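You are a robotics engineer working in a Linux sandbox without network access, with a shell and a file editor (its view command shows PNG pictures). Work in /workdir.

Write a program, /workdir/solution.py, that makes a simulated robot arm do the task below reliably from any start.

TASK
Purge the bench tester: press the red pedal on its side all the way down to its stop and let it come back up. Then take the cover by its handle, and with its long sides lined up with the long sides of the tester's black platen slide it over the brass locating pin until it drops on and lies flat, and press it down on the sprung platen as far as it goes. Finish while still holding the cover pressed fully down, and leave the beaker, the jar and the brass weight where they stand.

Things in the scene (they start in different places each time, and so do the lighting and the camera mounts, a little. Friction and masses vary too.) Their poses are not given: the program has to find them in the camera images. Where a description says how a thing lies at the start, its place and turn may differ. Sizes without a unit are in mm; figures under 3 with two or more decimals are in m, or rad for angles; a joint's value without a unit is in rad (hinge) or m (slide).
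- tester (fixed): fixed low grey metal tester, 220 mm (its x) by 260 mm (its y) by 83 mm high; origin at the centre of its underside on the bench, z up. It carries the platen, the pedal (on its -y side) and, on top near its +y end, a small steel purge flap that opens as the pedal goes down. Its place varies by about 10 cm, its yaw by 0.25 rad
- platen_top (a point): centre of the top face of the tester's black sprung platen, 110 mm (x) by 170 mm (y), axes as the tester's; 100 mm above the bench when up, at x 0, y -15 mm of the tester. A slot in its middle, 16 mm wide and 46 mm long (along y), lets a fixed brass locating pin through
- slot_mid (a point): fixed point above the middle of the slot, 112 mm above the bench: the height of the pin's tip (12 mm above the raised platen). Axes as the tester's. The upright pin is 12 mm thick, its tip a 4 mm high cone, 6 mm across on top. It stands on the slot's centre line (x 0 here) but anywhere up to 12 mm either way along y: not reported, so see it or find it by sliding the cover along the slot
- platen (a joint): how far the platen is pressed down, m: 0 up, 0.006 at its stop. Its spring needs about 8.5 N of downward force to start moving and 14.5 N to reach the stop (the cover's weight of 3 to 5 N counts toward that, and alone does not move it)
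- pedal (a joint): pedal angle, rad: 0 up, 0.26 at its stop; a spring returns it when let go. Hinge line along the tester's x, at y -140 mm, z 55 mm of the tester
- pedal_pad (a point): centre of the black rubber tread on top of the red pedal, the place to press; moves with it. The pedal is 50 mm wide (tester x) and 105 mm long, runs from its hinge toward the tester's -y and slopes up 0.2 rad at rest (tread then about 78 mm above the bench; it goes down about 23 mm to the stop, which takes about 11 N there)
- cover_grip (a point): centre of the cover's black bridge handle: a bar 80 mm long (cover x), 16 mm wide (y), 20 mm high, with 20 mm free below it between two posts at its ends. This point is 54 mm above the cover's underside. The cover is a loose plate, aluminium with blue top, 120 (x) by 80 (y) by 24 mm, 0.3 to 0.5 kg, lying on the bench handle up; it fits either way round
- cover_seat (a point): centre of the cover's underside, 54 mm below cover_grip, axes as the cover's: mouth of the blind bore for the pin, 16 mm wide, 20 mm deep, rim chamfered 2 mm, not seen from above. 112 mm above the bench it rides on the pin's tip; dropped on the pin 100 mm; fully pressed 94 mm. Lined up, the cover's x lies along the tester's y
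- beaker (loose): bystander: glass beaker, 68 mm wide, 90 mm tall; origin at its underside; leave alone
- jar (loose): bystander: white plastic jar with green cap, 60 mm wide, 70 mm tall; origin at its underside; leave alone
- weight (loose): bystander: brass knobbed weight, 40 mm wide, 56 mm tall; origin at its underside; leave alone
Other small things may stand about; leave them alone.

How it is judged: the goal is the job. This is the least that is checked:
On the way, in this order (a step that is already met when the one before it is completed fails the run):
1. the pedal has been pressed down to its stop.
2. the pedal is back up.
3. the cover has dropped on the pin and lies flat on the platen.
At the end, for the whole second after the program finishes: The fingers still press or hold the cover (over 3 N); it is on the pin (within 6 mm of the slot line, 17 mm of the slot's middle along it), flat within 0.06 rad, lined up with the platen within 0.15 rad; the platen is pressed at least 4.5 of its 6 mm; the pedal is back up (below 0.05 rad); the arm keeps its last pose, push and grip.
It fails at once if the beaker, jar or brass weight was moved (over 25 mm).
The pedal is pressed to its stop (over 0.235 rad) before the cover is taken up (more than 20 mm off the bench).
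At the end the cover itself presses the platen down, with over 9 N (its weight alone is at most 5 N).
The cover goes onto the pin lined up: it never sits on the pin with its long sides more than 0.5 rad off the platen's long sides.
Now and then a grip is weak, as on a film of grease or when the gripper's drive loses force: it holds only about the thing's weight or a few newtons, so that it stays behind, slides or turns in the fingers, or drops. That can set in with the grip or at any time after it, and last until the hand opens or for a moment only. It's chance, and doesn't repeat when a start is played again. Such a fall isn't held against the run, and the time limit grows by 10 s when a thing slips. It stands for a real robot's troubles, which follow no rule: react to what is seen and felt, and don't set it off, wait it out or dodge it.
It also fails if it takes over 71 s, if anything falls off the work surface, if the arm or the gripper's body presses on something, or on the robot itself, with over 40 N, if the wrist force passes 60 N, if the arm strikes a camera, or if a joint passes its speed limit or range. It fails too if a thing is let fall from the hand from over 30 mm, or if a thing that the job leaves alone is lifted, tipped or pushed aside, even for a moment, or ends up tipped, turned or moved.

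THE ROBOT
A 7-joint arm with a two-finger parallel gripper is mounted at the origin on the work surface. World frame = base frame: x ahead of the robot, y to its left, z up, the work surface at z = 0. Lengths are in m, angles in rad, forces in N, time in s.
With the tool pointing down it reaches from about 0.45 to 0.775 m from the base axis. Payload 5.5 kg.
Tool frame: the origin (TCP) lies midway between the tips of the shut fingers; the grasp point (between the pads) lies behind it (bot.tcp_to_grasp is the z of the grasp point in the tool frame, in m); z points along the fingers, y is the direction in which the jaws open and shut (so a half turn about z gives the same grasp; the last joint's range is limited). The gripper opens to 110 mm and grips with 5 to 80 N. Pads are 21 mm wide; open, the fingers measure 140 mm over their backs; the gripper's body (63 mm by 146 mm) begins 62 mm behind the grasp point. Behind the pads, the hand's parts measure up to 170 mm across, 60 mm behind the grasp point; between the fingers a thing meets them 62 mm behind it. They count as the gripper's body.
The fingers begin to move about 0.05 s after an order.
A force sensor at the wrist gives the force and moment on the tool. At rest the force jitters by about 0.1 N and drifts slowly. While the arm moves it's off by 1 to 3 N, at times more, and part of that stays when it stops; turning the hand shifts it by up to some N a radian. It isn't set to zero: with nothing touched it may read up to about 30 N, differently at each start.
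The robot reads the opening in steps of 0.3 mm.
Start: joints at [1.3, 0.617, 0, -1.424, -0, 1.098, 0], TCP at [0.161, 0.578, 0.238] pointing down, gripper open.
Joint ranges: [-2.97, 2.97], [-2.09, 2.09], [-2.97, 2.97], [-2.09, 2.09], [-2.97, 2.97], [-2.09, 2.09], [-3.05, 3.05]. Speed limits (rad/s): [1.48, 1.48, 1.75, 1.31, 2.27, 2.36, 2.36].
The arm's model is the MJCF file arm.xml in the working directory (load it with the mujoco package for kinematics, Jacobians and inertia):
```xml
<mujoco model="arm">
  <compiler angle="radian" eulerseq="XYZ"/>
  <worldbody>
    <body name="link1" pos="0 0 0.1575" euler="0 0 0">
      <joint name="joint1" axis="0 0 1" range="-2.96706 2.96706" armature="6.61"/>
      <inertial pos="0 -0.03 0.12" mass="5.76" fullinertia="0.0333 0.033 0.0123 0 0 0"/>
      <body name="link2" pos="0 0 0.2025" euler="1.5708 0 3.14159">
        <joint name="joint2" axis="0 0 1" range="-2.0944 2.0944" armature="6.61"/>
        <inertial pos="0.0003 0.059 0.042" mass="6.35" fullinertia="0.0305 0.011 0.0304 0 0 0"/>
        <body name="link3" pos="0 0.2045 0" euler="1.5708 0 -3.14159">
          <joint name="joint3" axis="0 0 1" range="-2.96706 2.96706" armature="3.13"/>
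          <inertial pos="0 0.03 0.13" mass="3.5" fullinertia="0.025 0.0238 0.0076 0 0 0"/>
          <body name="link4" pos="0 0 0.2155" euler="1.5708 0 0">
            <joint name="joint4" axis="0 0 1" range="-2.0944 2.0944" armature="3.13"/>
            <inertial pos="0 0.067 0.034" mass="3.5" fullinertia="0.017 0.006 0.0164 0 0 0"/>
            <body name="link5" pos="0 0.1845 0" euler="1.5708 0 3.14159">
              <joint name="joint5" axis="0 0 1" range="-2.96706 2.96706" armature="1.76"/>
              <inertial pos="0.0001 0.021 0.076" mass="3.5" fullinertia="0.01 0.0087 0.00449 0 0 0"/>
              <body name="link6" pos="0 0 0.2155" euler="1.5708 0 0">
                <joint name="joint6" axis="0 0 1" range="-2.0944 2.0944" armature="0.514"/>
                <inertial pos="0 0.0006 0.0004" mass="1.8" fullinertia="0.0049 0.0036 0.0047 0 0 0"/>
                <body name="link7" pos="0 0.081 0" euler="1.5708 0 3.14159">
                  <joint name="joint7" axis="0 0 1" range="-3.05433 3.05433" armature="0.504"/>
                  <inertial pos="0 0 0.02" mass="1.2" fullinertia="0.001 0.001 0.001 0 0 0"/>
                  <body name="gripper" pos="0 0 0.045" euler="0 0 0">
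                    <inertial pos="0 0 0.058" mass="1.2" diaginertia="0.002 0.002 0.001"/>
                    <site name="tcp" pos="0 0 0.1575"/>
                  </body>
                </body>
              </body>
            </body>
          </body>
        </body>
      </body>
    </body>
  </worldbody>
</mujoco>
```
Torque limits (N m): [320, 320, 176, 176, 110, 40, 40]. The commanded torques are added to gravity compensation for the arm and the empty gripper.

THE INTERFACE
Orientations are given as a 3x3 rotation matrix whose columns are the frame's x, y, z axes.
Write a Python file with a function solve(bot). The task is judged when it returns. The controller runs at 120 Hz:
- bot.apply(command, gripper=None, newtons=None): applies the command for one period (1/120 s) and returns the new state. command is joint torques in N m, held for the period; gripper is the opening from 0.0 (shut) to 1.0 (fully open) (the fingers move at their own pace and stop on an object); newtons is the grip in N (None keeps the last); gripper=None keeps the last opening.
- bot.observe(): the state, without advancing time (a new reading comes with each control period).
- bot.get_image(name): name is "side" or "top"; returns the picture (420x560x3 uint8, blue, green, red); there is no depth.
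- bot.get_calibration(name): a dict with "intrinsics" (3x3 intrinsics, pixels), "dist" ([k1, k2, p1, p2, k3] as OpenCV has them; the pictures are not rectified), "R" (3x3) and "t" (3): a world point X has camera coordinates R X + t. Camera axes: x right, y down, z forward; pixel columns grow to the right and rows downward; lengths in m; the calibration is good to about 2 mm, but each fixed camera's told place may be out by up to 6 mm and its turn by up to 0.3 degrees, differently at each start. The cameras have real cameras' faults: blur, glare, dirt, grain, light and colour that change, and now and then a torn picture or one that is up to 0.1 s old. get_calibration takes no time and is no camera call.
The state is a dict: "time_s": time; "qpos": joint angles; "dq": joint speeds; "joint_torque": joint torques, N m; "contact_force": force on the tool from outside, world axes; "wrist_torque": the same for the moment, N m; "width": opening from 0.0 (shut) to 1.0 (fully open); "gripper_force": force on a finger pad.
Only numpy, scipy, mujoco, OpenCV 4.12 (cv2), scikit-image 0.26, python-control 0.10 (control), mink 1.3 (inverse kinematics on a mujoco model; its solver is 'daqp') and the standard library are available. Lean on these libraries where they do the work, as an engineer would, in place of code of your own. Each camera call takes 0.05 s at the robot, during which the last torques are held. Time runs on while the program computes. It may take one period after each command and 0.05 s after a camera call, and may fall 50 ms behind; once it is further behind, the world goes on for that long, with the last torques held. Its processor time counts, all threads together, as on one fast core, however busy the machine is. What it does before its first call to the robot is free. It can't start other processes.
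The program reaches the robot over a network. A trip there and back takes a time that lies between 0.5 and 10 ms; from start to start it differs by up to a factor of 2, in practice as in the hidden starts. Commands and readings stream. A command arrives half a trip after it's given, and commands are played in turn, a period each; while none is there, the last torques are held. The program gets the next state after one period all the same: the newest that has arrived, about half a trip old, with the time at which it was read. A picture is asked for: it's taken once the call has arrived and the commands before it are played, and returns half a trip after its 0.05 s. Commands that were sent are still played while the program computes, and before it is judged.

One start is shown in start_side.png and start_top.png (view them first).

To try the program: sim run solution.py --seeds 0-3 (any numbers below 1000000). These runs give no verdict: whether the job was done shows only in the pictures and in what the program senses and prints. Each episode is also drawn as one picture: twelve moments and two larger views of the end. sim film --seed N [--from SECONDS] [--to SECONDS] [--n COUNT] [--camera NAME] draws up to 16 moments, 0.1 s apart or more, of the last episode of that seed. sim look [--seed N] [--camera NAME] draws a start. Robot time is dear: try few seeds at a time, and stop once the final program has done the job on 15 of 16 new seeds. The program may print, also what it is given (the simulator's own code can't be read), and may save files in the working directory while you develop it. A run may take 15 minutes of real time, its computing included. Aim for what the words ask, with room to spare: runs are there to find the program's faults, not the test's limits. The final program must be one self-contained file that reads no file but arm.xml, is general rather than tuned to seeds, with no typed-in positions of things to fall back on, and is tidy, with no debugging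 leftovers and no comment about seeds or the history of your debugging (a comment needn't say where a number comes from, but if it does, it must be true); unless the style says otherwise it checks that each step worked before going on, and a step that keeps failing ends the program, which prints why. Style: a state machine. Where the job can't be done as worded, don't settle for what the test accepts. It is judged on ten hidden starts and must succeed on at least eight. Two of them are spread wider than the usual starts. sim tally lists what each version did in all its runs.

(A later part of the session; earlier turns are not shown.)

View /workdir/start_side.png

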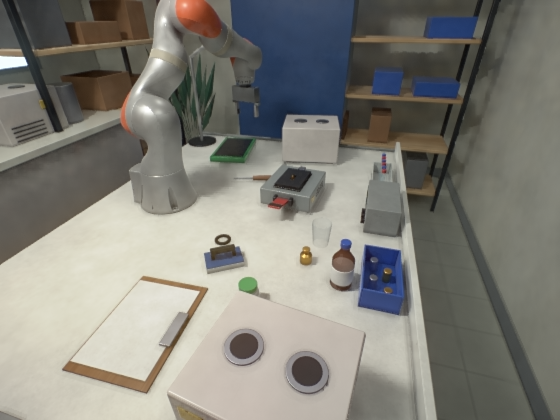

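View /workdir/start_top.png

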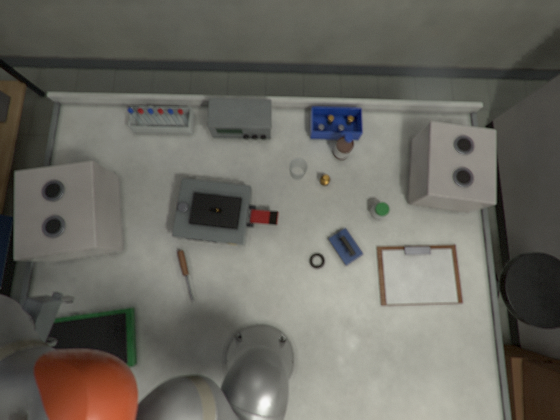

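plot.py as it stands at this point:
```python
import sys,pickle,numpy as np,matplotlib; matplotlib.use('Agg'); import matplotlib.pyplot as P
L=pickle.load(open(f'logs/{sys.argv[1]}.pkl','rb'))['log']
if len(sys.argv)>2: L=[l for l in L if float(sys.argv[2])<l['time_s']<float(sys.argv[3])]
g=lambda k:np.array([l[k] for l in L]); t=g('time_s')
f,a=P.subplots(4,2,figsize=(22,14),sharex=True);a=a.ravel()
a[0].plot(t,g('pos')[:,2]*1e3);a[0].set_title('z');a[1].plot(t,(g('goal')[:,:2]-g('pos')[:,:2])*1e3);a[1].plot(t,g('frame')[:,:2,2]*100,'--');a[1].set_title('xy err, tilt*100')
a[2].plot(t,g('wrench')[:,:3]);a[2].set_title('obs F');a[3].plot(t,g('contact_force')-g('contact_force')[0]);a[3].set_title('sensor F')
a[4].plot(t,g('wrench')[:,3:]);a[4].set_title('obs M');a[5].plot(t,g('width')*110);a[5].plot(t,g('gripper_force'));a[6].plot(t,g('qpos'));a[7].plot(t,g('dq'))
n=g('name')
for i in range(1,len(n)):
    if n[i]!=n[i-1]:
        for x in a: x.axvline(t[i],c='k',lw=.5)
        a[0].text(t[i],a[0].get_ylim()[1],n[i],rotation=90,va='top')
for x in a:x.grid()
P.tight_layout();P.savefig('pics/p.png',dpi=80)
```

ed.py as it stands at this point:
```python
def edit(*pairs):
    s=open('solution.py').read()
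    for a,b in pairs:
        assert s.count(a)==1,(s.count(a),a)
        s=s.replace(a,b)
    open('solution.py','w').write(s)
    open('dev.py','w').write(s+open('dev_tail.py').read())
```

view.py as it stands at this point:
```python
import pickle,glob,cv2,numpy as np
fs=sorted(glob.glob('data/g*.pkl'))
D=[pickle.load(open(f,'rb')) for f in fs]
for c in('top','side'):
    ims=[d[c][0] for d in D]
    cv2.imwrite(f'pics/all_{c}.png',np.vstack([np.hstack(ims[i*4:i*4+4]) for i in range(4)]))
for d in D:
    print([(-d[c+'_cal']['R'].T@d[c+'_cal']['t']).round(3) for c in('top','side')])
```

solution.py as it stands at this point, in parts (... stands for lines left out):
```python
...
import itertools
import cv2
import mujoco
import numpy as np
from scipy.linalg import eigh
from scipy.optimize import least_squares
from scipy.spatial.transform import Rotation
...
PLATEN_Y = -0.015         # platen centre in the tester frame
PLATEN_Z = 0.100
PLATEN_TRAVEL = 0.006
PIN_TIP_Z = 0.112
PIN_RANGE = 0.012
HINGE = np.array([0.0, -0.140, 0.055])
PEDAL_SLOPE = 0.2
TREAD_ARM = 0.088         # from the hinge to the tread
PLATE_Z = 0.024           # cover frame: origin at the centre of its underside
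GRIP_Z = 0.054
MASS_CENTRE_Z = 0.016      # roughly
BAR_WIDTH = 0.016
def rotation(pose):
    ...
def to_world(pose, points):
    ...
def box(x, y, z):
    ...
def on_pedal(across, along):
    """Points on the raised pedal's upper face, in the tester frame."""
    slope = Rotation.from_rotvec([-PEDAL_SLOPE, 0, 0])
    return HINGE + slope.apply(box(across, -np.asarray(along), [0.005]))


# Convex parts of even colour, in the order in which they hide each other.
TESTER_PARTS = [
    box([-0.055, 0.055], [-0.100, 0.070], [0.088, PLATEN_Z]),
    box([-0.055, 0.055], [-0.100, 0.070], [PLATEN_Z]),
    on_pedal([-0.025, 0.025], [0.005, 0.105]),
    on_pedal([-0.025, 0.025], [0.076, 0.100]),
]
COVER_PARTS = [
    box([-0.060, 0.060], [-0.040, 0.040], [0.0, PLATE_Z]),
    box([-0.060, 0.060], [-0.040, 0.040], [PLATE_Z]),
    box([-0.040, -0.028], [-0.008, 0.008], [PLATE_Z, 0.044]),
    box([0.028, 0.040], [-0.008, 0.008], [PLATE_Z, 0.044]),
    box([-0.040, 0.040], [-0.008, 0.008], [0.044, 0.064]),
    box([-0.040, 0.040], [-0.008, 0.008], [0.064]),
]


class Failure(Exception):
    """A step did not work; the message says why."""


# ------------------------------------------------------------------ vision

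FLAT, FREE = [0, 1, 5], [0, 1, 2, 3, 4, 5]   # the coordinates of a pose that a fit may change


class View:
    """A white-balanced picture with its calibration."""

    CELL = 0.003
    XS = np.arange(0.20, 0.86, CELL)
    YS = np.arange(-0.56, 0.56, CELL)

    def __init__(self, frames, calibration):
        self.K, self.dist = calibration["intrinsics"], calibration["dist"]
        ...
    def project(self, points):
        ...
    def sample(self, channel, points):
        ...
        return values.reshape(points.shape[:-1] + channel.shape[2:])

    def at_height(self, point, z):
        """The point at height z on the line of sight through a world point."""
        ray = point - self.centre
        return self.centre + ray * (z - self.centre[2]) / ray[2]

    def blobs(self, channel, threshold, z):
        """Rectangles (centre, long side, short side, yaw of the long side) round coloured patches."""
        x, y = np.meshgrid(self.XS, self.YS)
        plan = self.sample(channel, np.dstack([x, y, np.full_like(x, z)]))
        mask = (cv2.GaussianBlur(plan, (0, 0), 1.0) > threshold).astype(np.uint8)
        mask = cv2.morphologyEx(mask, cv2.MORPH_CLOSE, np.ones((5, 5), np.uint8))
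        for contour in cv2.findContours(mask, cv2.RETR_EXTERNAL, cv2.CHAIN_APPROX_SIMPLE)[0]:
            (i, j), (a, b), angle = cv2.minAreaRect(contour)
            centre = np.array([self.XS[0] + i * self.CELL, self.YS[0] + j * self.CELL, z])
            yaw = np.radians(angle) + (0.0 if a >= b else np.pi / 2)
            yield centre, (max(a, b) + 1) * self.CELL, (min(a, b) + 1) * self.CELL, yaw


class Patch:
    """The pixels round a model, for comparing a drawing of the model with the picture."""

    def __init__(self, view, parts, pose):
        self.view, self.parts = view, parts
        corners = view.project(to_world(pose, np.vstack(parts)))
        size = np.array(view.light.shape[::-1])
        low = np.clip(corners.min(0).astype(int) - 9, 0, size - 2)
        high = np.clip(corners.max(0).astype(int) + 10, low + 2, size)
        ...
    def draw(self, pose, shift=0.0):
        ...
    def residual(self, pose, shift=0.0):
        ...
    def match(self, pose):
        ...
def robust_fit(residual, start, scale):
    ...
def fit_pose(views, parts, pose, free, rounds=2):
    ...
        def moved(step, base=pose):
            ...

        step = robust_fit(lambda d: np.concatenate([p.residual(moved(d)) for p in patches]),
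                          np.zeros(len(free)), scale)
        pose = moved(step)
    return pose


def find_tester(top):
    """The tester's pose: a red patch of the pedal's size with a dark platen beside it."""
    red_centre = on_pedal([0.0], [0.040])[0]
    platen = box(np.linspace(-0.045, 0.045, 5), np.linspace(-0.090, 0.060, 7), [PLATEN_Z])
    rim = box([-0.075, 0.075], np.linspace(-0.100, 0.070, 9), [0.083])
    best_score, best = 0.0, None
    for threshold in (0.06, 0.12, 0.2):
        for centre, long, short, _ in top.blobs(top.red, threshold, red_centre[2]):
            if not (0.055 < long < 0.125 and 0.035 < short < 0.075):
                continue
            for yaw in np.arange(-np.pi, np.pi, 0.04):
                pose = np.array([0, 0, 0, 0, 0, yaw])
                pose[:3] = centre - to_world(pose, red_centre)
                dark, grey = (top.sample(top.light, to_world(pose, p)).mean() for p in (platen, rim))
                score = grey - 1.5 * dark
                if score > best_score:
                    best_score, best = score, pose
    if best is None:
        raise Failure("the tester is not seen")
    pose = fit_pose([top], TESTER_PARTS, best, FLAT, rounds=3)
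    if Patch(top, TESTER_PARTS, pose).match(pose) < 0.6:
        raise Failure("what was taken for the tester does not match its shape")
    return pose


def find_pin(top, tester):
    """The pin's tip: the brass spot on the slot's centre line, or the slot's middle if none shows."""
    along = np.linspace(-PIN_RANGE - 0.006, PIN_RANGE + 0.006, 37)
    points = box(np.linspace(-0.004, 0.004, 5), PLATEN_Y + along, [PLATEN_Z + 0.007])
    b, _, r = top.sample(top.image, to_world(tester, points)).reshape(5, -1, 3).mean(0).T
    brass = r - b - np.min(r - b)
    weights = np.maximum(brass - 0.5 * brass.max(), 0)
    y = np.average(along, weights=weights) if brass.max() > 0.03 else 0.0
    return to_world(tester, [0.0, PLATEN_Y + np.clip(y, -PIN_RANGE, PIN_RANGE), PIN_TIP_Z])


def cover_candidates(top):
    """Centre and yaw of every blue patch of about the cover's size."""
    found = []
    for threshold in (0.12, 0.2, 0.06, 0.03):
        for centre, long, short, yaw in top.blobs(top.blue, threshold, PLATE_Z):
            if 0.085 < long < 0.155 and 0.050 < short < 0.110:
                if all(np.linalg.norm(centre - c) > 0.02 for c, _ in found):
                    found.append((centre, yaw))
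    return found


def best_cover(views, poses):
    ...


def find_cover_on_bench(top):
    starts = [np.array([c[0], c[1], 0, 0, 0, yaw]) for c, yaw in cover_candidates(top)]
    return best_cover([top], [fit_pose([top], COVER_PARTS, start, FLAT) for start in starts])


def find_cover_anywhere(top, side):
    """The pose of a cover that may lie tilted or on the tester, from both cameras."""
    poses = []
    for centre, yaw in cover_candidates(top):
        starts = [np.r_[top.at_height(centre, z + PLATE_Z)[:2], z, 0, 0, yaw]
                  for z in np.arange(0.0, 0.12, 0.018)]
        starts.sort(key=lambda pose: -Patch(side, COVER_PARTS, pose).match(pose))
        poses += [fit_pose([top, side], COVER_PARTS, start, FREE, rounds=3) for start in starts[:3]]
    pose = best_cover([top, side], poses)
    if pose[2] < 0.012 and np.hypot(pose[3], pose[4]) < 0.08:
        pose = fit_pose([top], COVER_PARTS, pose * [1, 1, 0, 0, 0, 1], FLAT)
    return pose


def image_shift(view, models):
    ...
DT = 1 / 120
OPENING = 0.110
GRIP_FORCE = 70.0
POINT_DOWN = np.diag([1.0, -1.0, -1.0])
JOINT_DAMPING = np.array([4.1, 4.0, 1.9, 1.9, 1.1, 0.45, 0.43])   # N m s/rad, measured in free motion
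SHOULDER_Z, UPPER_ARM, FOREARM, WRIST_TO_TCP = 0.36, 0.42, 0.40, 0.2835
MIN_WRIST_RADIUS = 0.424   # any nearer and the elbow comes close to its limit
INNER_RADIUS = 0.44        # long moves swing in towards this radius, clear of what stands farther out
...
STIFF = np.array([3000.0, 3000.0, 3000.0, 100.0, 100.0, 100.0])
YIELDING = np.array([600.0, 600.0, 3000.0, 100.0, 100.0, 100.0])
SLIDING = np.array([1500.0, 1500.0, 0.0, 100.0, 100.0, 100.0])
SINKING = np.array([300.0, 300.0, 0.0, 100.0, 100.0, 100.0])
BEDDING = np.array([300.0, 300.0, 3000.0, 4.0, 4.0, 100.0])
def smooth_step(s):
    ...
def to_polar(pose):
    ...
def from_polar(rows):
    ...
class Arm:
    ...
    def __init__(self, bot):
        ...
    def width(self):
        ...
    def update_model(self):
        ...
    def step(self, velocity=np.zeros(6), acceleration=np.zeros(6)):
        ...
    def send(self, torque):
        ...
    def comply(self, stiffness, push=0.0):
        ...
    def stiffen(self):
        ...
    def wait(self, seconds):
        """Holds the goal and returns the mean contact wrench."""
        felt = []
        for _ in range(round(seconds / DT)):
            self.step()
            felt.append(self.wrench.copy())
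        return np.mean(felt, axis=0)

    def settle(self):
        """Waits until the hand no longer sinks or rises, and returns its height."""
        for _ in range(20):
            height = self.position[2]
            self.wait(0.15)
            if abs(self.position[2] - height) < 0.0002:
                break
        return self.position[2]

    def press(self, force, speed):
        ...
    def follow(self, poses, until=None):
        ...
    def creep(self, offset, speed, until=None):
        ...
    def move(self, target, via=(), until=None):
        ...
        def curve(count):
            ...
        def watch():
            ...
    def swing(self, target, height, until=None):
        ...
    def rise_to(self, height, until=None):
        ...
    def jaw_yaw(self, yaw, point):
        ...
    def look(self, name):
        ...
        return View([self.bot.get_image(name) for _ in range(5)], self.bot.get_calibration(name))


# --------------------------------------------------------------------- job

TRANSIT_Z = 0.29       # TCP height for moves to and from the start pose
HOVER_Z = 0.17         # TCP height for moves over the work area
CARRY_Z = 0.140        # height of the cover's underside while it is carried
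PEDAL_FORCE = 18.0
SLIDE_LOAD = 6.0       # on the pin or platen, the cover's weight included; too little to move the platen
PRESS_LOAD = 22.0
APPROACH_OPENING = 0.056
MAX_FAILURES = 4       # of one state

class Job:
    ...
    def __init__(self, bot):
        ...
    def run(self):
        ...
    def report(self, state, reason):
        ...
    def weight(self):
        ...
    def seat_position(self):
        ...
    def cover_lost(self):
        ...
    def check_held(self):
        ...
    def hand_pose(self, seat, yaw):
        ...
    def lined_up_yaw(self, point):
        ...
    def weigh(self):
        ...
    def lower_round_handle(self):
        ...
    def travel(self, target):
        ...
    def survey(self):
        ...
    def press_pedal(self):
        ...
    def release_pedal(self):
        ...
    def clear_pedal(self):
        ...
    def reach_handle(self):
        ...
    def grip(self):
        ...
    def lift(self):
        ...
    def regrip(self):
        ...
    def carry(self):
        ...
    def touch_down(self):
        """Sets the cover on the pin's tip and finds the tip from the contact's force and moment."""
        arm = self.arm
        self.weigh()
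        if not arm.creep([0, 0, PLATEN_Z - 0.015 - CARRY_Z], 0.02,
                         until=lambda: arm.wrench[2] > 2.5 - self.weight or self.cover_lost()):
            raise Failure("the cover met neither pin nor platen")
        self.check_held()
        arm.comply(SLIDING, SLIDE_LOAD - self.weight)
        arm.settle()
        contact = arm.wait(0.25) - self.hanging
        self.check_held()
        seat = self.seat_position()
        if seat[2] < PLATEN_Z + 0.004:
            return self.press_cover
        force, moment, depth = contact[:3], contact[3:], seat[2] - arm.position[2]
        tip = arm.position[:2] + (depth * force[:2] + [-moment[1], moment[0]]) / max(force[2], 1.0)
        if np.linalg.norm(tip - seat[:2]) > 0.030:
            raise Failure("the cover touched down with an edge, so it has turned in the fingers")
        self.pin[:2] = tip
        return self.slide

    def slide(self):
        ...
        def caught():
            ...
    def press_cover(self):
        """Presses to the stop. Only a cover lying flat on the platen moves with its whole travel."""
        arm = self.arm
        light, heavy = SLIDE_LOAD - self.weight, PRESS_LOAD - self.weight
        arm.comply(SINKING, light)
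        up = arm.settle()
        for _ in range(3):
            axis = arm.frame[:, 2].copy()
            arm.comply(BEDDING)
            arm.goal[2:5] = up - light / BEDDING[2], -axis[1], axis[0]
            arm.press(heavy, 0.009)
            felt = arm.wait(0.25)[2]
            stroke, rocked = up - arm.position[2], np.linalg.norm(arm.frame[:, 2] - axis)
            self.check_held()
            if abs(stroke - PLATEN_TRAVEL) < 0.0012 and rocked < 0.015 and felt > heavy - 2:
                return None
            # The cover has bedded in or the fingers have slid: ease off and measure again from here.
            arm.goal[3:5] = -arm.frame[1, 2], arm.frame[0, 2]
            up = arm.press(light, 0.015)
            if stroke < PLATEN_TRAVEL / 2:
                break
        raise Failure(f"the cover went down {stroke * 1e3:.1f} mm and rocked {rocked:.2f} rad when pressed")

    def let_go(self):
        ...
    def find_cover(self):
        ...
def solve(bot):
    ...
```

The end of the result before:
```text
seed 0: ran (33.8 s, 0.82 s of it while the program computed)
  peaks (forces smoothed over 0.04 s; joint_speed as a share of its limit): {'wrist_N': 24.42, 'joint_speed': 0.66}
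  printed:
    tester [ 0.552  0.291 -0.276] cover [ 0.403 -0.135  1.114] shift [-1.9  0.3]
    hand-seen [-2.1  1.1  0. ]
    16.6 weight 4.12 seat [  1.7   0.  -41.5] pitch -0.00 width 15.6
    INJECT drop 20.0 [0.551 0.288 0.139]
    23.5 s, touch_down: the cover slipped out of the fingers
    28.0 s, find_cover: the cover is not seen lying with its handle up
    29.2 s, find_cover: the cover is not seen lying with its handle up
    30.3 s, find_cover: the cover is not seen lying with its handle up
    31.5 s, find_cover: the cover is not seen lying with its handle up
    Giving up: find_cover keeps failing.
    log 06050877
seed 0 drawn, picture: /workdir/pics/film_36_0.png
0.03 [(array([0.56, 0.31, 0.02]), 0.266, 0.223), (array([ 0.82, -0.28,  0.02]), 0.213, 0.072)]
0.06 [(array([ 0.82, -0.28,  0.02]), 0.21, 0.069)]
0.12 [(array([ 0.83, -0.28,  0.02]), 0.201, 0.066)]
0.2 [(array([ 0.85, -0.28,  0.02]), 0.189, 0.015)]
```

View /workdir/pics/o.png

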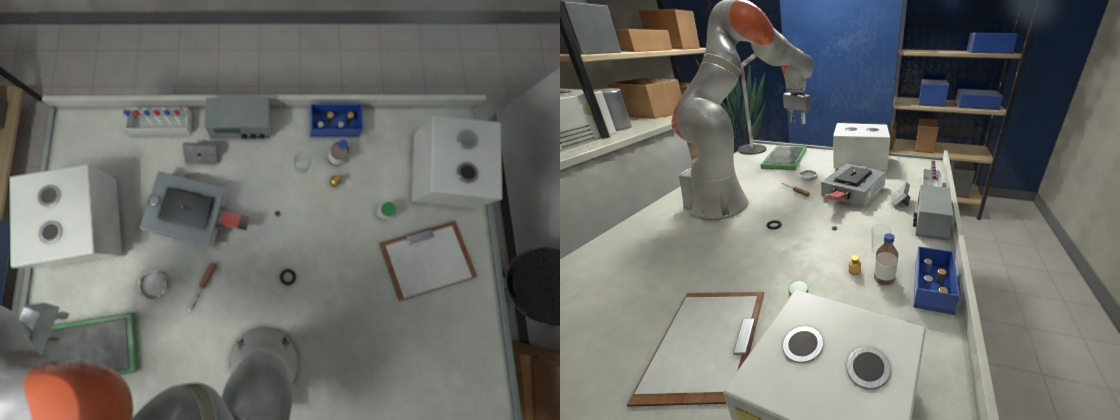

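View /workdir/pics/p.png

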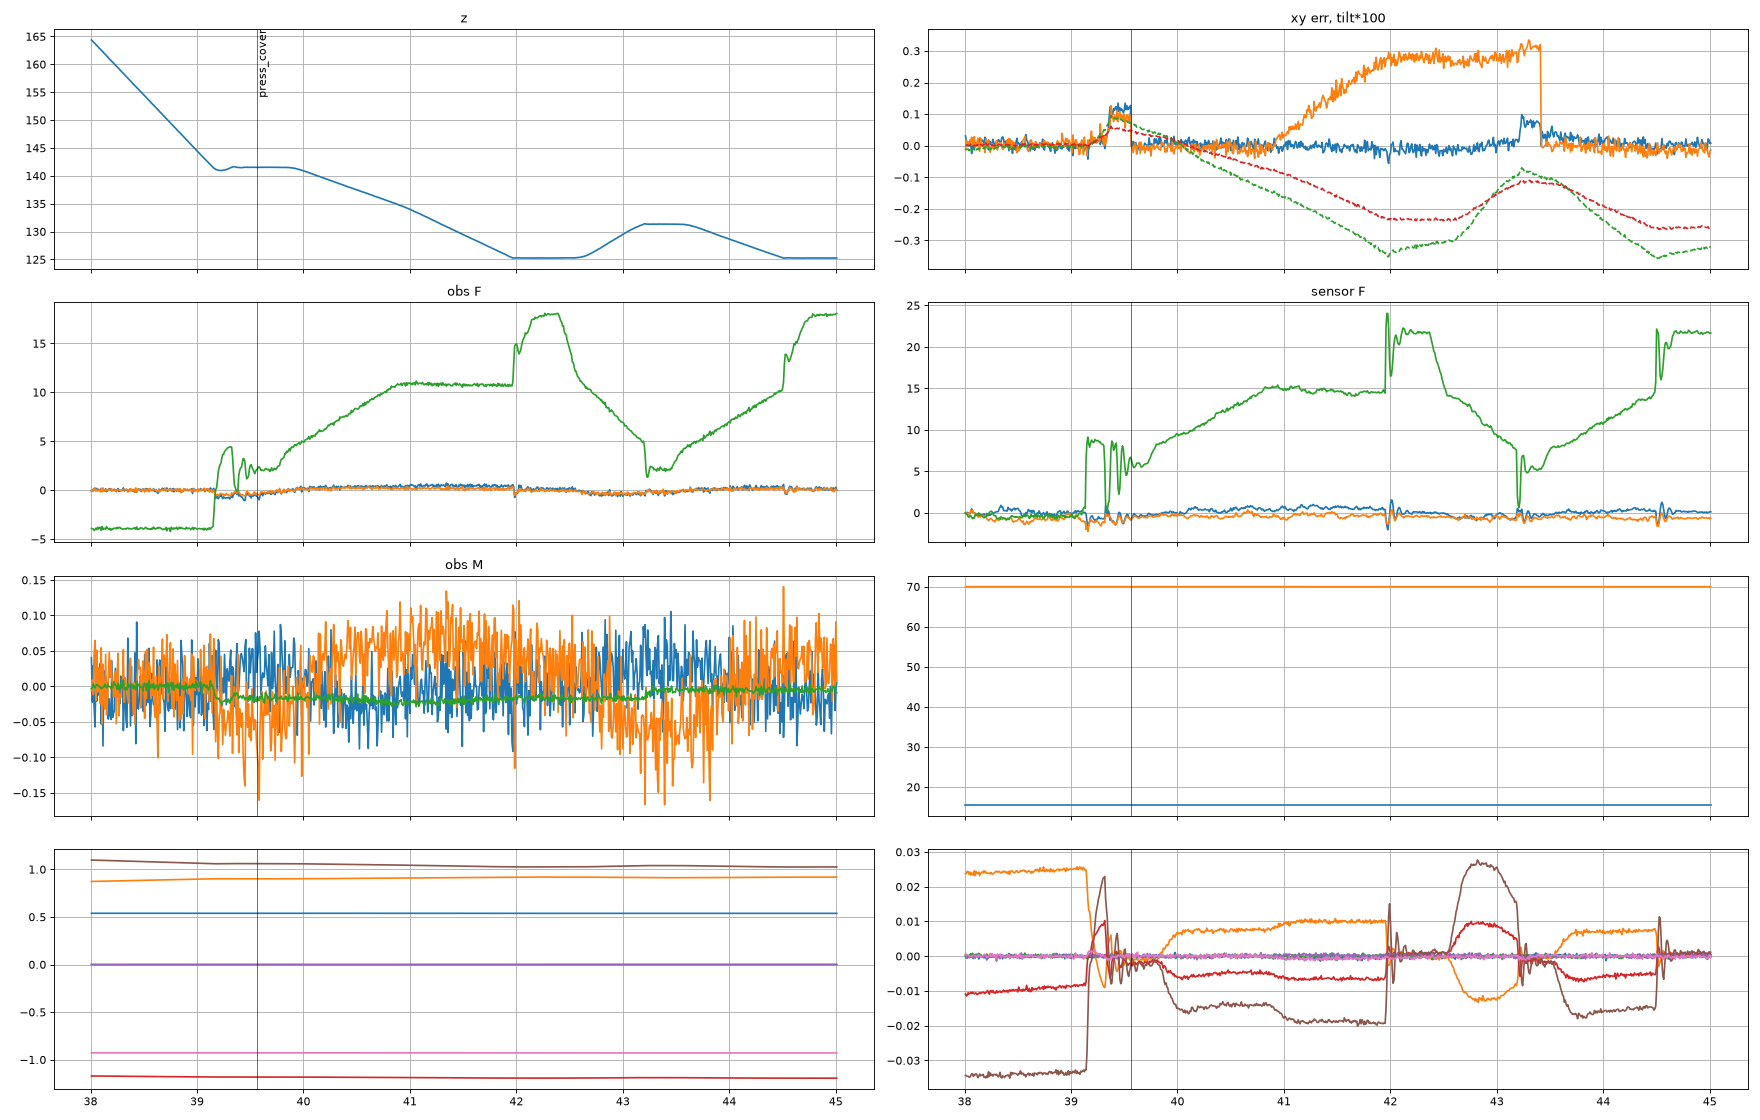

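```bash
cd /workdir; python plot.py hover0 19.5 26; sim film --seed 0 --from 20 --to 25.5 --n 16 --camera side
```

View /workdir/pics/p.png

```text
picture: /workdir/pics/part_0_0.png
```

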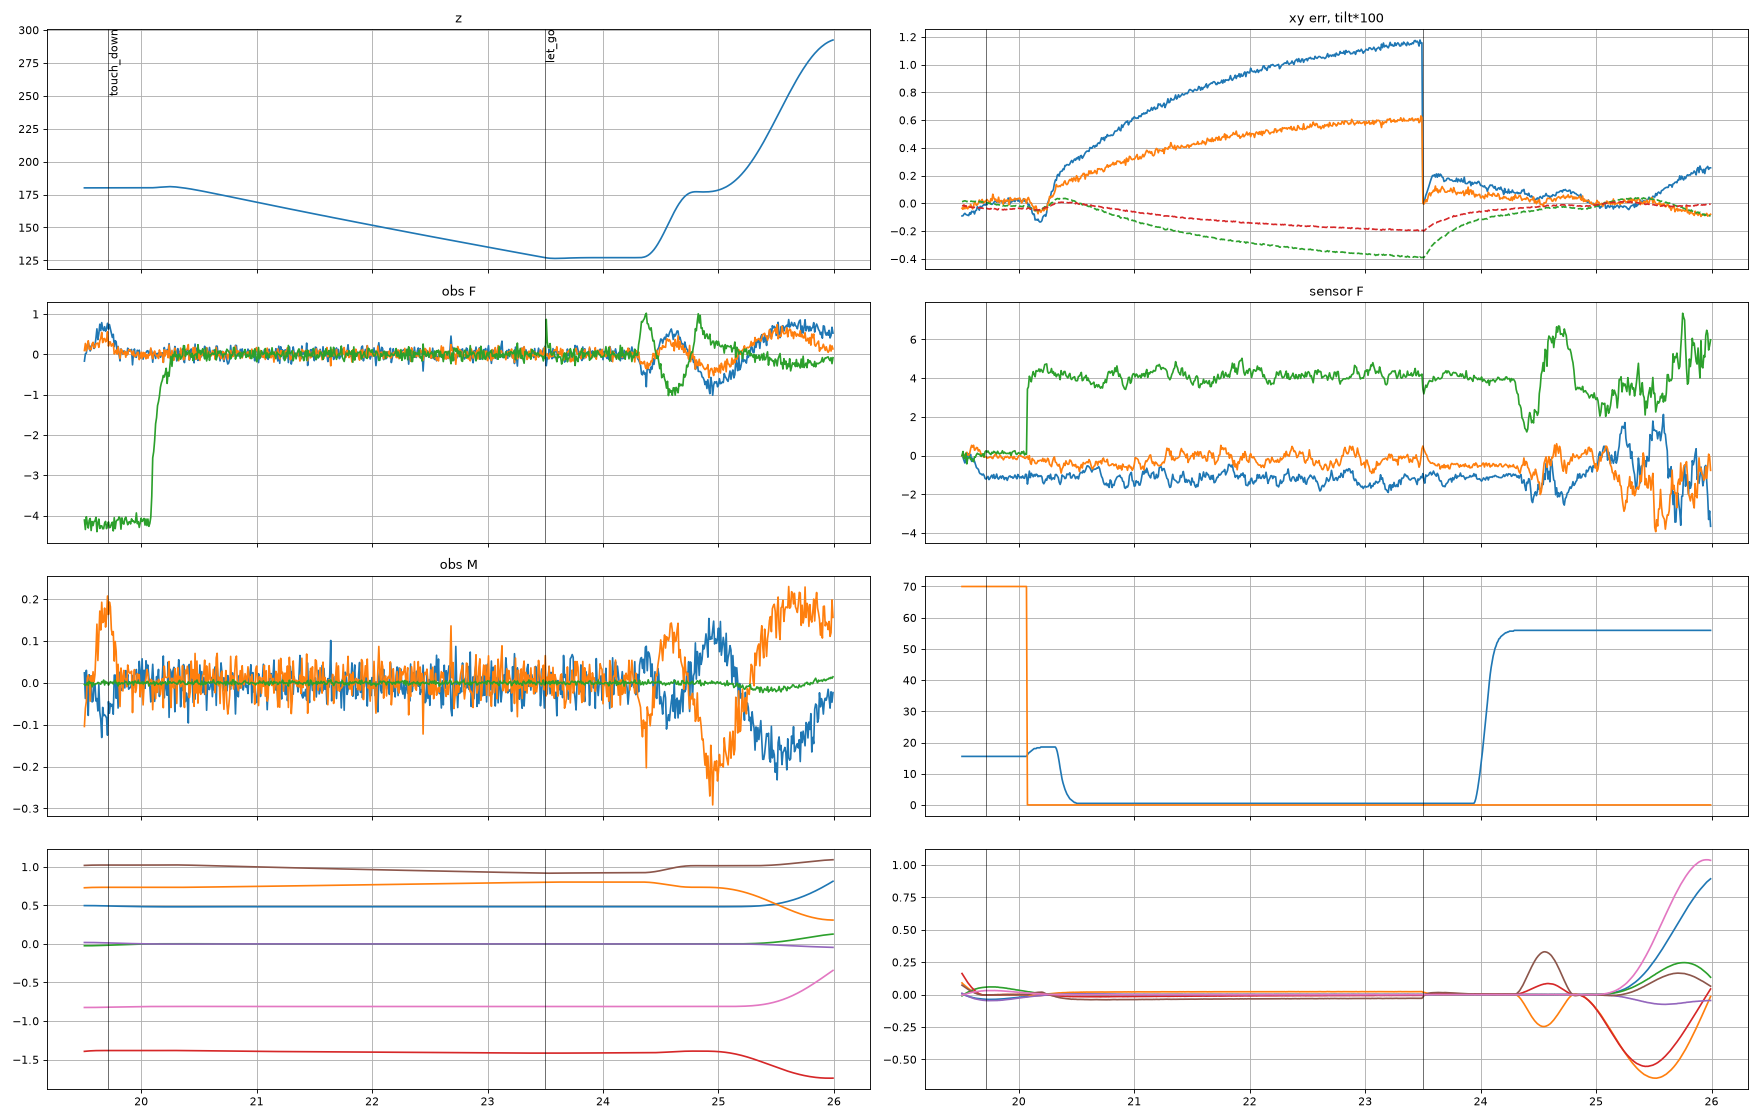

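```bash
cd /workdir; cp solution.py old.py; python - <<'E'
from ed import edit
s=open('solution.py').read()
def between(a,b): i=s.index(a); return s[i:s.index(b,i)]
edit(
(between("    def blobs(","\n\nclass Patch"),'''    def rectangles(self, channel, z, length, width):
        """Centre and yaw of the few places at height z that stand out most as a rectangle of this size."""
        x, y = np.meshgrid(self.XS, self.YS)
        plan = self.sample(channel, np.dstack([x, y, np.full_like(x, z)]))
        half = round((length / 2 + 0.025) / self.CELL)
        dy, dx = np.mgrid[-half:half + 1, -half:half + 1] * self.CELL
        yaws = np.arange(0, np.pi, np.pi / 18)

        def mean(mask):
            return cv2.filter2D(plan, -1, (mask / mask.sum()).astype(np.float32))

        scores = []
        for yaw in yaws:
            u, v = dx * np.cos(yaw) + dy * np.sin(yaw), dy * np.cos(yaw) - dx * np.sin(yaw)
            beyond = np.maximum(np.abs(u) - length / 2, np.abs(v) - width / 2)
            border = (beyond > 0.003) & (beyond < 0.015)
            around = np.max([mean(border & side) for side in (u > 0, u < 0, v > 0, v < 0)], axis=0)
            scores.append(mean(beyond < 0) - around)
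        best, found = np.max(scores, axis=0), []
        least = 0.25 * best.max()
        while len(found) < 3 and best.max() > max(least, 0.005):
            cell = np.unravel_index(np.argmax(best), best.shape)
            found.append((np.array([x[cell], y[cell], z]), yaws[np.argmax([score[cell] for score in scores])]))
            best[np.hypot(x - x[cell], y - y[cell]) < 0.7 * length] = 0
        return found
'''),
("CELL = 0.003","CELL = 0.004"),
(between("    best_score, best = 0.0, None","def find_pin"),'''
    def contrast(pose):
        dark, grey = (top.sample(top.light, to_world(pose, points)).mean() for points in (platen, rim))
        return grey - 1.5 * dark

    poses = []
    for centre, _ in top.rectangles(top.red, red_centre[2], 0.072, 0.050):
        turns = [np.array([0, 0, 0, 0, 0, yaw]) for yaw in np.arange(-np.pi, np.pi, 0.04)]
        start = max((np.r_[centre - to_world(turn, red_centre), turn[3:]] for turn in turns), key=contrast)
        pose = fit_pose([top], TESTER_PARTS, start, FLAT, rounds=3)
        if contrast(pose) > 0.3:
            poses.append(pose)
    return best_match([top], TESTER_PARTS, poses, "the tester is not seen")


'''),
("def find_tester(top):",'''def best_match(views, parts, poses, complaint):
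    scores = [np.mean([Patch(view, parts, pose).match(pose) for view in views]) for pose in poses]
    if not poses or max(scores) < 0.65:
        raise Failure(complaint)
    return poses[int(np.argmax(scores))]


def find_tester(top):'''),
(between("def cover_candidates","def find_cover_anywhere"),'''def blue_plates(top):
    return top.rectangles(top.blue, PLATE_Z, 0.120, 0.080)


def find_cover_on_bench(top):
    poses = [fit_pose([top], COVER_PARTS, np.r_[centre[:2], 0, 0, 0, yaw], FLAT, rounds=3)
             for centre, yaw in blue_plates(top)]
    return best_match([top], COVER_PARTS, poses, "the cover is not seen")


'''),
("in cover_candidates(top):","in blue_plates(top):"),
("pose = best_cover([top, side], poses)",'pose = best_match([top, side], COVER_PARTS, poses, "the cover is not seen with its handle up")'),
("CARRY_Z = 0.140 ","CARRY_Z = 0.136 "),
('''    def settle(self):
''','''    def settle(self, until):
'''),
("            if abs(self.position[2] - height) < 0.0002:","            if abs(self.position[2] - height) < 0.0002 or until():"),
("        arm.settle()\n","        arm.settle(self.cover_lost)\n"),
("        up = arm.settle()\n","        up = arm.settle(self.cover_lost)\n        self.check_held()\n"),
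)
E
cat > stress.py <<'E'
import pickle,glob,time,numpy as np,cv2
import old,solution as new
D=[pickle.load(open(f,'rb')) for f in sorted(glob.glob('data/g*.pkl'))]
rng=np.random.default_rng(0); res={}
def run(M,fr,cal):
    top=M.View(fr,cal); o=[]
    for f in (M.find_tester,M.find_cover_on_bench):
        try:o.append(f(top))
        except M.Failure: o.append(None)
    return o,top
def err(a,b,per):
    if a is None: return 'miss'
    return 'ok' if np.linalg.norm((a-b)[:2])<.005 and abs((a[5]-b[5]+per/2)%per-per/2)<.07 else 'WRONG'
from collections import Counter
C=Counter()
for d in D:
    fr=np.array(d['top'][:5]); cal=d['top_cal']; (T,c),top=run(old,fr,cal)
    t0=time.process_time();(T2,c2),_=run(new,fr,cal); print(((T2-T)[[0,1,5]]*1e3).round(1),((c2-c)[:2]*1e3).round(1),round(time.process_time()-t0,2),[len(x) for x in (new.blue_plates(_),)])
    yy,xx=np.mgrid[:420,:560]; w=np.median(fr[0,150:350,150:400].reshape(-1,3),0)
    for kind in('glare','dirt','dark','over'):
      for rep in range(2 if kind in('glare','dirt') else 1):
        f=fr.astype(float)
        if kind in('glare','dirt'):
            for p in (old.to_world(T,[0,-.17,.08]),c[:3]):
                u,v=top.project(p)+rng.normal(0,9,2); sg=rng.uniform(10,35); a=(rng.uniform(.5,.85)*np.exp(-((xx-u)**2+(yy-v)**2)/2/sg**2))[...,None]
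                f=f*(1-a)+a*w*(1.15 if kind=='glare' else .45)
        if kind=='dark': f=f*.3*[.7,1,1.2]+rng.normal(0,5,f.shape)
        if kind=='over': f=f*330/w.mean()
        f=np.clip(f,0,255).astype(np.uint8)
        for M in(old,new):
            (a,b),_=run(M,f,cal); C[kind,M.__name__,'T',err(a,T,2*np.pi)]+=1; C[kind,M.__name__,'C',err(b,c,np.pi)]+=1
for k in sorted(C): print(k,C[k])
E
OMP_NUM_THREADS=1 python stress.py
```

```text
[-0. -0. -0.] [0. 0.] 2.13 [3]
[-0. -0.  0.] [0. 0.] 2.05 [3]
[-0.  0.  0.] [ 0. -0.] 2.33 [3]
[-0.3  0.   1.5] [-0.  0.] 2.23 [3]
[ 0.  -0.  -0.2] [-0. -0.] 2.15 [3]
[ 0.1  0.  -0.5] [0. 0.] 2.12 [3]
[ 0.1  0.  -0.7] [ 0. -0.] 2.17 [3]
[ 0.   0.  -0.1] [0. 0.] 2.14 [3]
[-0.1  0.   0.7] [-0.  0.] 2.19 [3]
[ 0.  -0.1 -0.1] [-0. -0.] 2.1 [3]
[ 0. -0. -0.] [0. 0.] 2.14 [3]
[-0.  0.  0.] [-0.  0.] 2.17 [3]
[ 0.  -0.  -0.2] [0. 0.] 2.13 [3]
[-0.  0.  0.] [-0.  0.] 2.1 [3]
[-0.  -0.   0.1] [ 0. -0.] 2.11 [3]
[ 0.  0. -0.] [-0.  0.] 2.13 [3]
('dark', 'old', 'C', 'ok') 16
('dark', 'old', 'T', 'miss') 2
('dark', 'old', 'T', 'ok') 14
('dark', 'solution', 'C', 'ok') 16
('dark', 'solution', 'T', 'miss') 6
('dark', 'solution', 'T', 'ok') 10
('dirt', 'old', 'C', 'ok') 32
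('dirt', 'old', 'T', 'ok') 32
('dirt', 'solution', 'C', 'WRONG') 7
('dirt', 'solution', 'C', 'ok') 25
('dirt', 'solution', 'T', 'ok') 32
('glare', 'old', 'C', 'miss') 8
('glare', 'old', 'C', 'ok') 24
('glare', 'old', 'T', 'WRONG') 1
('glare', 'old', 'T', 'miss') 11
('glare', 'old', 'T', 'ok') 20
('glare', 'solution', 'C', 'WRONG') 11
('glare', 'solution', 'C', 'miss') 3
('glare', 'solution', 'C', 'ok') 18
('glare', 'solution', 'T', 'WRONG') 3
('glare', 'solution', 'T', 'miss') 2
('glare', 'solution', 'T', 'ok') 27
('over', 'old', 'C', 'ok') 16
('over', 'old', 'T', 'ok') 16
('over', 'solution', 'C', 'ok') 16
('over', 'solution', 'T', 'ok') 16
```

```bash
cd /workdir; cat > s2.py <<'E'
import pickle,glob,numpy as np,cv2,os
import old
D=[pickle.load(open(f,'rb')) for f in sorted(glob.glob('data/g*.pkl'))]
def cases():
  rng=np.random.default_rng(0)
  for d in D:
    fr=np.array(d['top'][:5]); cal=d['top_cal']; top=old.View(fr,cal); T=old.find_tester(top); c=old.find_cover_on_bench(top)
    yy,xx=np.mgrid[:420,:560]; w=np.median(fr[0,150:350,150:400].reshape(-1,3),0)
    for kind in('clean','glare','glare','dirt','dirt','dark','over'):
        f=fr.astype(float)
        if kind in('glare','dirt'):
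            for p in (old.to_world(T,[0,-.17,.08]),c[:3]):
                u,v=top.project(p)+rng.normal(0,9,2); sg=rng.uniform(10,35); a=(rng.uniform(.5,.85)*np.exp(-((xx-u)**2+(yy-v)**2)/2/sg**2))[...,None]
                f=f*(1-a)+a*w*(1.15 if kind=='glare' else .45)
        if kind=='dark': f=f*.3*[.7,1,1.2]+rng.normal(0,5,f.shape)
        if kind=='over': f=f*330/w.mean()
        yield kind,np.clip(f,0,255).astype(np.uint8),cal,T,c
if __name__=='__main__':
  from solution import *
  for kind,f,cal,T,c in cases():
    if kind not in('glare','dirt'): continue
    top=View(f,cal); o=[]
    for centre,yaw in blue_plates(top):
        p=fit_pose([top],COVER_PARTS,np.r_[centre[:2],0,0,0,yaw],FLAT,3); P=Patch(top,COVER_PARTS,p)
        L,cl=P.draw(p); col=np.linalg.solve(L.T@L+.1*np.eye(6),L.T@(P.seen-cl[:,None]*P.around)); bar=(L[:,:2].sum(0)@col[:2])/L[:,:2].sum()
        e=np.linalg.norm((p-c)[:2])*1e3
        o.append(f"[{'OK' if e<5 else str(p[:2].round(2))+'%d'%e} m{P.match(p):.2f} pl-bg{col[4,1]-P.around[:,1].mean():.2f} pl-bar{col[4,1]-bar[1]:.2f}]")
    print(kind,*o)
E
OMP_NUM_THREADS=1 python s2.py
```

```text
glare [[ 0.86 -0.33]495 m0.49 pl-bg0.11 pl-bar-0.03] [[ 0.84 -0.22]447 m0.26 pl-bg-0.00 pl-bar-0.23] [[ 0.23 -0.57]464 m0.77 pl-bg0.01 pl-bar0.01]
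glare [[ 0.86 -0.33]495 m0.49 pl-bg0.11 pl-bar-0.03] [OK m0.93 pl-bg0.10 pl-bar0.07] [[ 0.84 -0.22]447 m0.26 pl-bg-0.00 pl-bar-0.23]
dirt [[ 0.86 -0.33]494 m0.50 pl-bg0.11 pl-bar-0.03] [OK m0.96 pl-bg0.10 pl-bar0.08] [[ 0.84 -0.22]447 m0.28 pl-bg-0.00 pl-bar-0.23]
dirt [[ 0.86 -0.33]494 m0.50 pl-bg0.11 pl-bar-0.03] [OK m0.98 pl-bg0.09 pl-bar0.07] [[ 0.84 -0.22]447 m0.28 pl-bg-0.00 pl-bar-0.23]
glare [[ 0.86 -0.33]464 m0.60 pl-bg0.13 pl-bar-0.07] [[ 0.87 -0.23]459 m0.76 pl-bg0.16 pl-bar0.03] [OK m0.93 pl-bg0.08 pl-bar0.06]
glare [[ 0.86 -0.33]464 m0.61 pl-bg0.13 pl-bar-0.09] [[ 0.87 -0.23]460 m0.76 pl-bg0.16 pl-bar0.03] [OK m0.78 pl-bg0.08 pl-bar0.05]
dirt [[ 0.86 -0.33]467 m0.60 pl-bg0.13 pl-bar-0.06] [[ 0.87 -0.23]459 m0.77 pl-bg0.17 pl-bar0.04] [OK m0.97 pl-bg0.10 pl-bar0.08]
dirt [[ 0.86 -0.33]467 m0.60 pl-bg0.13 pl-bar-0.06] [[ 0.87 -0.23]459 m0.77 pl-bg0.17 pl-bar0.04] [OK m0.98 pl-bg0.09 pl-bar0.07]
glare [[ 0.85 -0.33]469 m0.35 pl-bg0.06 pl-bar-0.06] [[ 0.87 -0.23]497 m0.51 pl-bg0.05 pl-bar-0.14]
glare [[ 0.85 -0.33]469 m0.35 pl-bg0.06 pl-bar-0.06] [[ 0.87 -0.23]497 m0.51 pl-bg0.05 pl-bar-0.14] [OK m0.95 pl-bg0.05 pl-bar0.04]
dirt [[ 0.85 -0.33]468 m0.35 pl-bg0.05 pl-bar-0.06] [OK m0.96 pl-bg0.08 pl-bar0.07] [[ 0.87 -0.24]498 m0.55 pl-bg0.06 pl-bar-0.13]
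dirt [[ 0.85 -0.33]468 m0.35 pl-bg0.05 pl-bar-0.06] [OK m0.96 pl-bg0.09 pl-bar0.07] [[ 0.87 -0.24]499 m0.55 pl-bg0.06 pl-bar-0.13]
glare [[ 0.87 -0.34]381 m0.64 pl-bg0.12 pl-bar-0.16] [[ 0.87 -0.25]382 m0.75 pl-bg0.06 pl-bar-0.11] [[ 0.41 -0.53]235 m0.54 pl-bg0.03 pl-bar0.00]
glare [[ 0.87 -0.34]380 m0.65 pl-bg0.12 pl-bar-0.16] [[ 0.87 -0.25]381 m0.73 pl-bg0.06 pl-bar-0.11] [OK m0.82 pl-bg0.07 pl-bar0.06]
dirt [[ 0.87 -0.34]380 m0.64 pl-bg0.11 pl-bar-0.16] [OK m0.96 pl-bg0.13 pl-bar0.12] [[ 0.87 -0.25]382 m0.75 pl-bg0.06 pl-bar-0.11]
dirt [[ 0.87 -0.34]380 m0.64 pl-bg0.11 pl-bar-0.16] [OK m0.98 pl-bg0.08 pl-bar0.07] [[ 0.87 -0.25]382 m0.75 pl-bg0.06 pl-bar-0.11]
glare [[ 0.84 -0.33]394 m0.41 pl-bg0.06 pl-bar-0.08] [[ 0.87 -0.24]420 m0.82 pl-bg0.16 pl-bar0.03] [OK m0.92 pl-bg0.08 pl-bar0.07]
glare [[ 0.84 -0.33]394 m0.41 pl-bg0.06 pl-bar-0.08] [[ 0.87 -0.24]420 m0.82 pl-bg0.16 pl-bar0.03] [OK m0.94 pl-bg0.04 pl-bar0.04]
dirt [[ 0.84 -0.33]394 m0.42 pl-bg0.06 pl-bar-0.08] [OK m0.95 pl-bg0.12 pl-bar0.10] [[ 0.87 -0.24]420 m0.82 pl-bg0.16 pl-bar0.03]
dirt [[ 0.84 -0.33]394 m0.42 pl-bg0.06 pl-bar-0.08] [[ 0.87 -0.24]420 m0.82 pl-bg0.16 pl-bar0.03] [OK m0.95 pl-bg0.11 pl-bar0.11]
glare [[ 0.87 -0.33]290 m0.70 pl-bg0.17 pl-bar0.06] [[ 0.87 -0.24]249 m0.63 pl-bg0.10 pl-bar0.01] [OK m0.95 pl-bg0.06 pl-bar0.08]
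glare [[ 0.87 -0.33]289 m0.69 pl-bg0.18 pl-bar0.07] [[ 0.87 -0.24]250 m0.65 pl-bg0.12 pl-bar0.02] [[ 0.34 -0.47]425 m0.93 pl-bg0.06 pl-bar-0.00]
dirt [[ 0.87 -0.33]290 m0.67 pl-bg0.19 pl-bar0.08] [[ 0.87 -0.24]250 m0.66 pl-bg0.15 pl-bar0.02]
dirt [[ 0.87 -0.33]289 m0.67 pl-bg0.19 pl-bar0.08] [[ 0.87 -0.24]249 m0.68 pl-bg0.15 pl-bar0.02] [OK m0.95 pl-bg0.08 pl-bar0.10]
glare [[ 0.88 -0.24]428 m0.73 pl-bg0.17 pl-bar0.01] [[ 0.88 -0.33]445 m0.63 pl-bg0.18 pl-bar-0.03] [[ 0.85 -0.42]442 m0.64 pl-bg-0.02 pl-bar0.02]
glare [[ 0.88 -0.24]428 m0.73 pl-bg0.17 pl-bar0.02] [[ 0.88 -0.33]445 m0.64 pl-bg0.18 pl-bar-0.03] [[ 0.85 -0.42]442 m0.64 pl-bg-0.02 pl-bar0.02]
dirt [[ 0.88 -0.24]428 m0.73 pl-bg0.17 pl-bar0.01] [[ 0.88 -0.33]445 m0.63 pl-bg0.18 pl-bar-0.04] [[ 0.85 -0.42]442 m0.64 pl-bg-0.02 pl-bar0.02]
dirt [[ 0.88 -0.24]428 m0.73 pl-bg0.17 pl-bar0.01] [OK m0.94 pl-bg0.10 pl-bar0.07] [[ 0.88 -0.33]445 m0.63 pl-bg0.18 pl-bar-0.04]
glare [[ 0.84 -0.23]403 m0.25 pl-bg-0.00 pl-bar-0.18] [[ 0.84 -0.33]391 m0.06 pl-bg-0.01 pl-bar-0.14] [[ 0.38 -0.48]176 m0.55 pl-bg0.02 pl-bar0.01]
glare [[ 0.84 -0.23]403 m0.27 pl-bg-0.00 pl-bar-0.18] [[ 0.84 -0.33]391 m0.05 pl-bg-0.01 pl-bar-0.15] [OK m0.86 pl-bg0.05 pl-bar0.07]
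dirt [[ 0.84 -0.23]403 m0.25 pl-bg-0.00 pl-bar-0.18] [[ 0.84 -0.33]391 m0.06 pl-bg-0.01 pl-bar-0.14] [OK m0.95 pl-bg0.06 pl-bar0.08]
dirt [[ 0.84 -0.23]403 m0.26 pl-bg-0.00 pl-bar-0.18] [[ 0.84 -0.33]391 m0.05 pl-bg-0.01 pl-bar-0.14] [OK m0.94 pl-bg0.06 pl-bar0.07]
glare [[ 0.84 -0.33]319 m0.48 pl-bg-0.05 pl-bar-0.17] [[ 0.85 -0.23]322 m0.41 pl-bg-0.00 pl-bar-0.19] [OK m0.89 pl-bg0.06 pl-bar0.05]
glare [[ 0.84 -0.33]319 m0.49 pl-bg-0.05 pl-bar-0.17] [[ 0.85 -0.23]322 m0.41 pl-bg-0.00 pl-bar-0.19] [[ 0.34 -0.48]290 m0.52 pl-bg0.03 pl-bar0.01]
dirt [OK m0.93 pl-bg0.09 pl-bar0.06] [[ 0.84 -0.33]320 m0.48 pl-bg-0.05 pl-bar-0.17] [[ 0.85 -0.22]322 m0.42 pl-bg-0.00 pl-bar-0.18]
dirt [OK m0.94 pl-bg0.12 pl-bar0.10] [[ 0.84 -0.33]320 m0.48 pl-bg-0.05 pl-bar-0.17] [[ 0.85 -0.22]322 m0.42 pl-bg-0.00 pl-bar-0.18]
glare [[ 0.87 -0.29]385 m0.56 pl-bg0.10 pl-bar-0.05] [OK m0.81 pl-bg0.06 pl-bar0.04] [[ 0.85 -0.21]382 m0.21 pl-bg-0.01 pl-bar-0.18]
glare [OK m0.92 pl-bg0.14 pl-bar0.10] [[ 0.87 -0.29]385 m0.56 pl-bg0.10 pl-bar-0.05] [[ 0.85 -0.21]382 m0.23 pl-bg-0.01 pl-bar-0.18]
dirt [[ 0.87 -0.29]385 m0.56 pl-bg0.10 pl-bar-0.05] [OK m0.94 pl-bg0.10 pl-bar0.07] [[ 0.85 -0.21]382 m0.23 pl-bg-0.01 pl-bar-0.18]
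dirt [[ 0.87 -0.29]385 m0.56 pl-bg0.10 pl-bar-0.05] [OK m0.94 pl-bg0.12 pl-bar0.09] [[ 0.85 -0.21]382 m0.23 pl-bg-0.01 pl-bar-0.18]
glare [[ 0.88 -0.33]446 m0.74 pl-bg0.21 pl-bar0.00] [[ 0.84 -0.22]382 m0.21 pl-bg0.00 pl-bar-0.20] [OK m0.80 pl-bg0.05 pl-bar0.04]
glare [[ 0.88 -0.33]446 m0.74 pl-bg0.21 pl-bar0.00] [OK m0.85 pl-bg0.10 pl-bar0.07] [[ 0.84 -0.22]382 m0.21 pl-bg0.00 pl-bar-0.20]
dirt [[ 0.88 -0.29]431 m0.06 pl-bg0.08 pl-bar0.02] [[ 0.84 -0.22]382 m0.19 pl-bg0.00 pl-bar-0.20] [OK m0.98 pl-bg0.07 pl-bar0.06]
dirt [OK m0.94 pl-bg0.13 pl-bar0.09] [[ 0.88 -0.29]431 m0.07 pl-bg0.08 pl-bar0.02] [[ 0.84 -0.22]382 m0.20 pl-bg0.00 pl-bar-0.20]
glare [[ 0.88 -0.32]315 m0.69 pl-bg0.17 pl-bar-0.01] [[ 0.88 -0.24]298 m0.70 pl-bg0.16 pl-bar0.00] [[ 0.21 -0.57]515 m0.88 pl-bg0.02 pl-bar-0.00]
glare [[ 0.88 -0.32]315 m0.67 pl-bg0.16 pl-bar-0.00] [[ 0.88 -0.24]298 m0.69 pl-bg0.15 pl-bar-0.00] [[ 0.21 -0.57]515 m0.88 pl-bg0.02 pl-bar-0.00]
dirt [[ 0.88 -0.32]315 m0.68 pl-bg0.18 pl-bar-0.01] [[ 0.88 -0.24]298 m0.71 pl-bg0.17 pl-bar0.01] [OK m0.94 pl-bg0.08 pl-bar0.07]
dirt [[ 0.88 -0.32]315 m0.69 pl-bg0.18 pl-bar-0.01] [[ 0.88 -0.24]298 m0.69 pl-bg0.15 pl-bar0.00] [OK m0.94 pl-bg0.08 pl-bar0.07]
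glare [[ 0.87 -0.24]463 m0.80 pl-bg0.16 pl-bar0.07] [[ 0.87 -0.35]457 m0.69 pl-bg0.08 pl-bar-0.08]
glare [[ 0.87 -0.24]463 m0.80 pl-bg0.16 pl-bar0.07] [[ 0.87 -0.35]457 m0.69 pl-bg0.08 pl-bar-0.08] [OK m0.88 pl-bg0.10 pl-bar0.09]
dirt [[ 0.87 -0.24]463 m0.81 pl-bg0.16 pl-bar0.07] [[ 0.87 -0.35]458 m0.69 pl-bg0.08 pl-bar-0.07] [[ 0.36 -0.56]239 m0.47 pl-bg0.01 pl-bar0.00]
dirt [[ 0.87 -0.24]463 m0.81 pl-bg0.16 pl-bar0.07] [[ 0.87 -0.35]458 m0.69 pl-bg0.08 pl-bar-0.07] [[ 0.36 -0.56]239 m0.47 pl-bg0.01 pl-bar0.00]
glare [[ 0.86 -0.34]329 m0.53 pl-bg0.13 pl-bar-0.05] [[ 0.88 -0.24]300 m0.74 pl-bg0.15 pl-bar0.01] [OK m0.76 pl-bg0.06 pl-bar0.05]
glare [[ 0.86 -0.34]329 m0.53 pl-bg0.13 pl-bar-0.05] [[ 0.88 -0.24]300 m0.74 pl-bg0.15 pl-bar0.01] [OK m0.69 pl-bg0.03 pl-bar0.03]
dirt [[ 0.86 -0.34]329 m0.52 pl-bg0.13 pl-bar-0.05] [OK m0.96 pl-bg0.08 pl-bar0.07] [[ 0.88 -0.24]300 m0.74 pl-bg0.14 pl-bar0.01]
dirt [[ 0.86 -0.34]329 m0.53 pl-bg0.13 pl-bar-0.05] [OK m0.95 pl-bg0.06 pl-bar0.05] [[ 0.88 -0.24]299 m0.72 pl-bg0.12 pl-bar-0.00]
glare [[ 0.85 -0.33]345 m0.46 pl-bg0.05 pl-bar-0.02] [[ 0.87 -0.23]338 m0.71 pl-bg0.08 pl-bar0.01] [OK m0.97 pl-bg0.05 pl-bar0.04]
glare [[ 0.85 -0.33]345 m0.46 pl-bg0.06 pl-bar-0.02] [[ 0.87 -0.23]338 m0.71 pl-bg0.08 pl-bar0.01] [OK m0.94 pl-bg0.06 pl-bar0.05]
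dirt [OK m0.96 pl-bg0.08 pl-bar0.06] [[ 0.85 -0.33]345 m0.46 pl-bg0.06 pl-bar-0.02] [[ 0.87 -0.23]337 m0.71 pl-bg0.08 pl-bar0.01]
dirt [[ 0.85 -0.33]345 m0.46 pl-bg0.06 pl-bar-0.02] [[ 0.87 -0.23]338 m0.71 pl-bg0.08 pl-bar0.01] [[ 0.3  -0.55]420 m0.93 pl-bg0.03 pl-bar-0.00]
glare [[ 0.27 -0.56]439 m0.59 pl-bg0.01 pl-bar0.00] [[ 0.86 -0.35]330 m0.56 pl-bg0.08 pl-bar-0.07] [[ 0.87 -0.23]319 m0.74 pl-bg0.13 pl-bar-0.01]
glare [[ 0.27 -0.56]439 m0.59 pl-bg0.01 pl-bar0.00] [[ 0.86 -0.34]326 m0.49 pl-bg0.05 pl-bar-0.08] [[ 0.87 -0.23]318 m0.71 pl-bg0.12 pl-bar-0.02]
dirt [[ 0.27 -0.56]439 m0.58 pl-bg0.01 pl-bar0.00] [[ 0.86 -0.34]325 m0.46 pl-bg0.06 pl-bar-0.08] [[ 0.87 -0.23]318 m0.72 pl-bg0.12 pl-bar-0.02]
dirt [[ 0.27 -0.56]439 m0.58 pl-bg0.01 pl-bar0.00] [[ 0.86 -0.35]330 m0.56 pl-bg0.08 pl-bar-0.07] [[ 0.87 -0.23]319 m0.73 pl-bg0.13 pl-bar-0.01]
```

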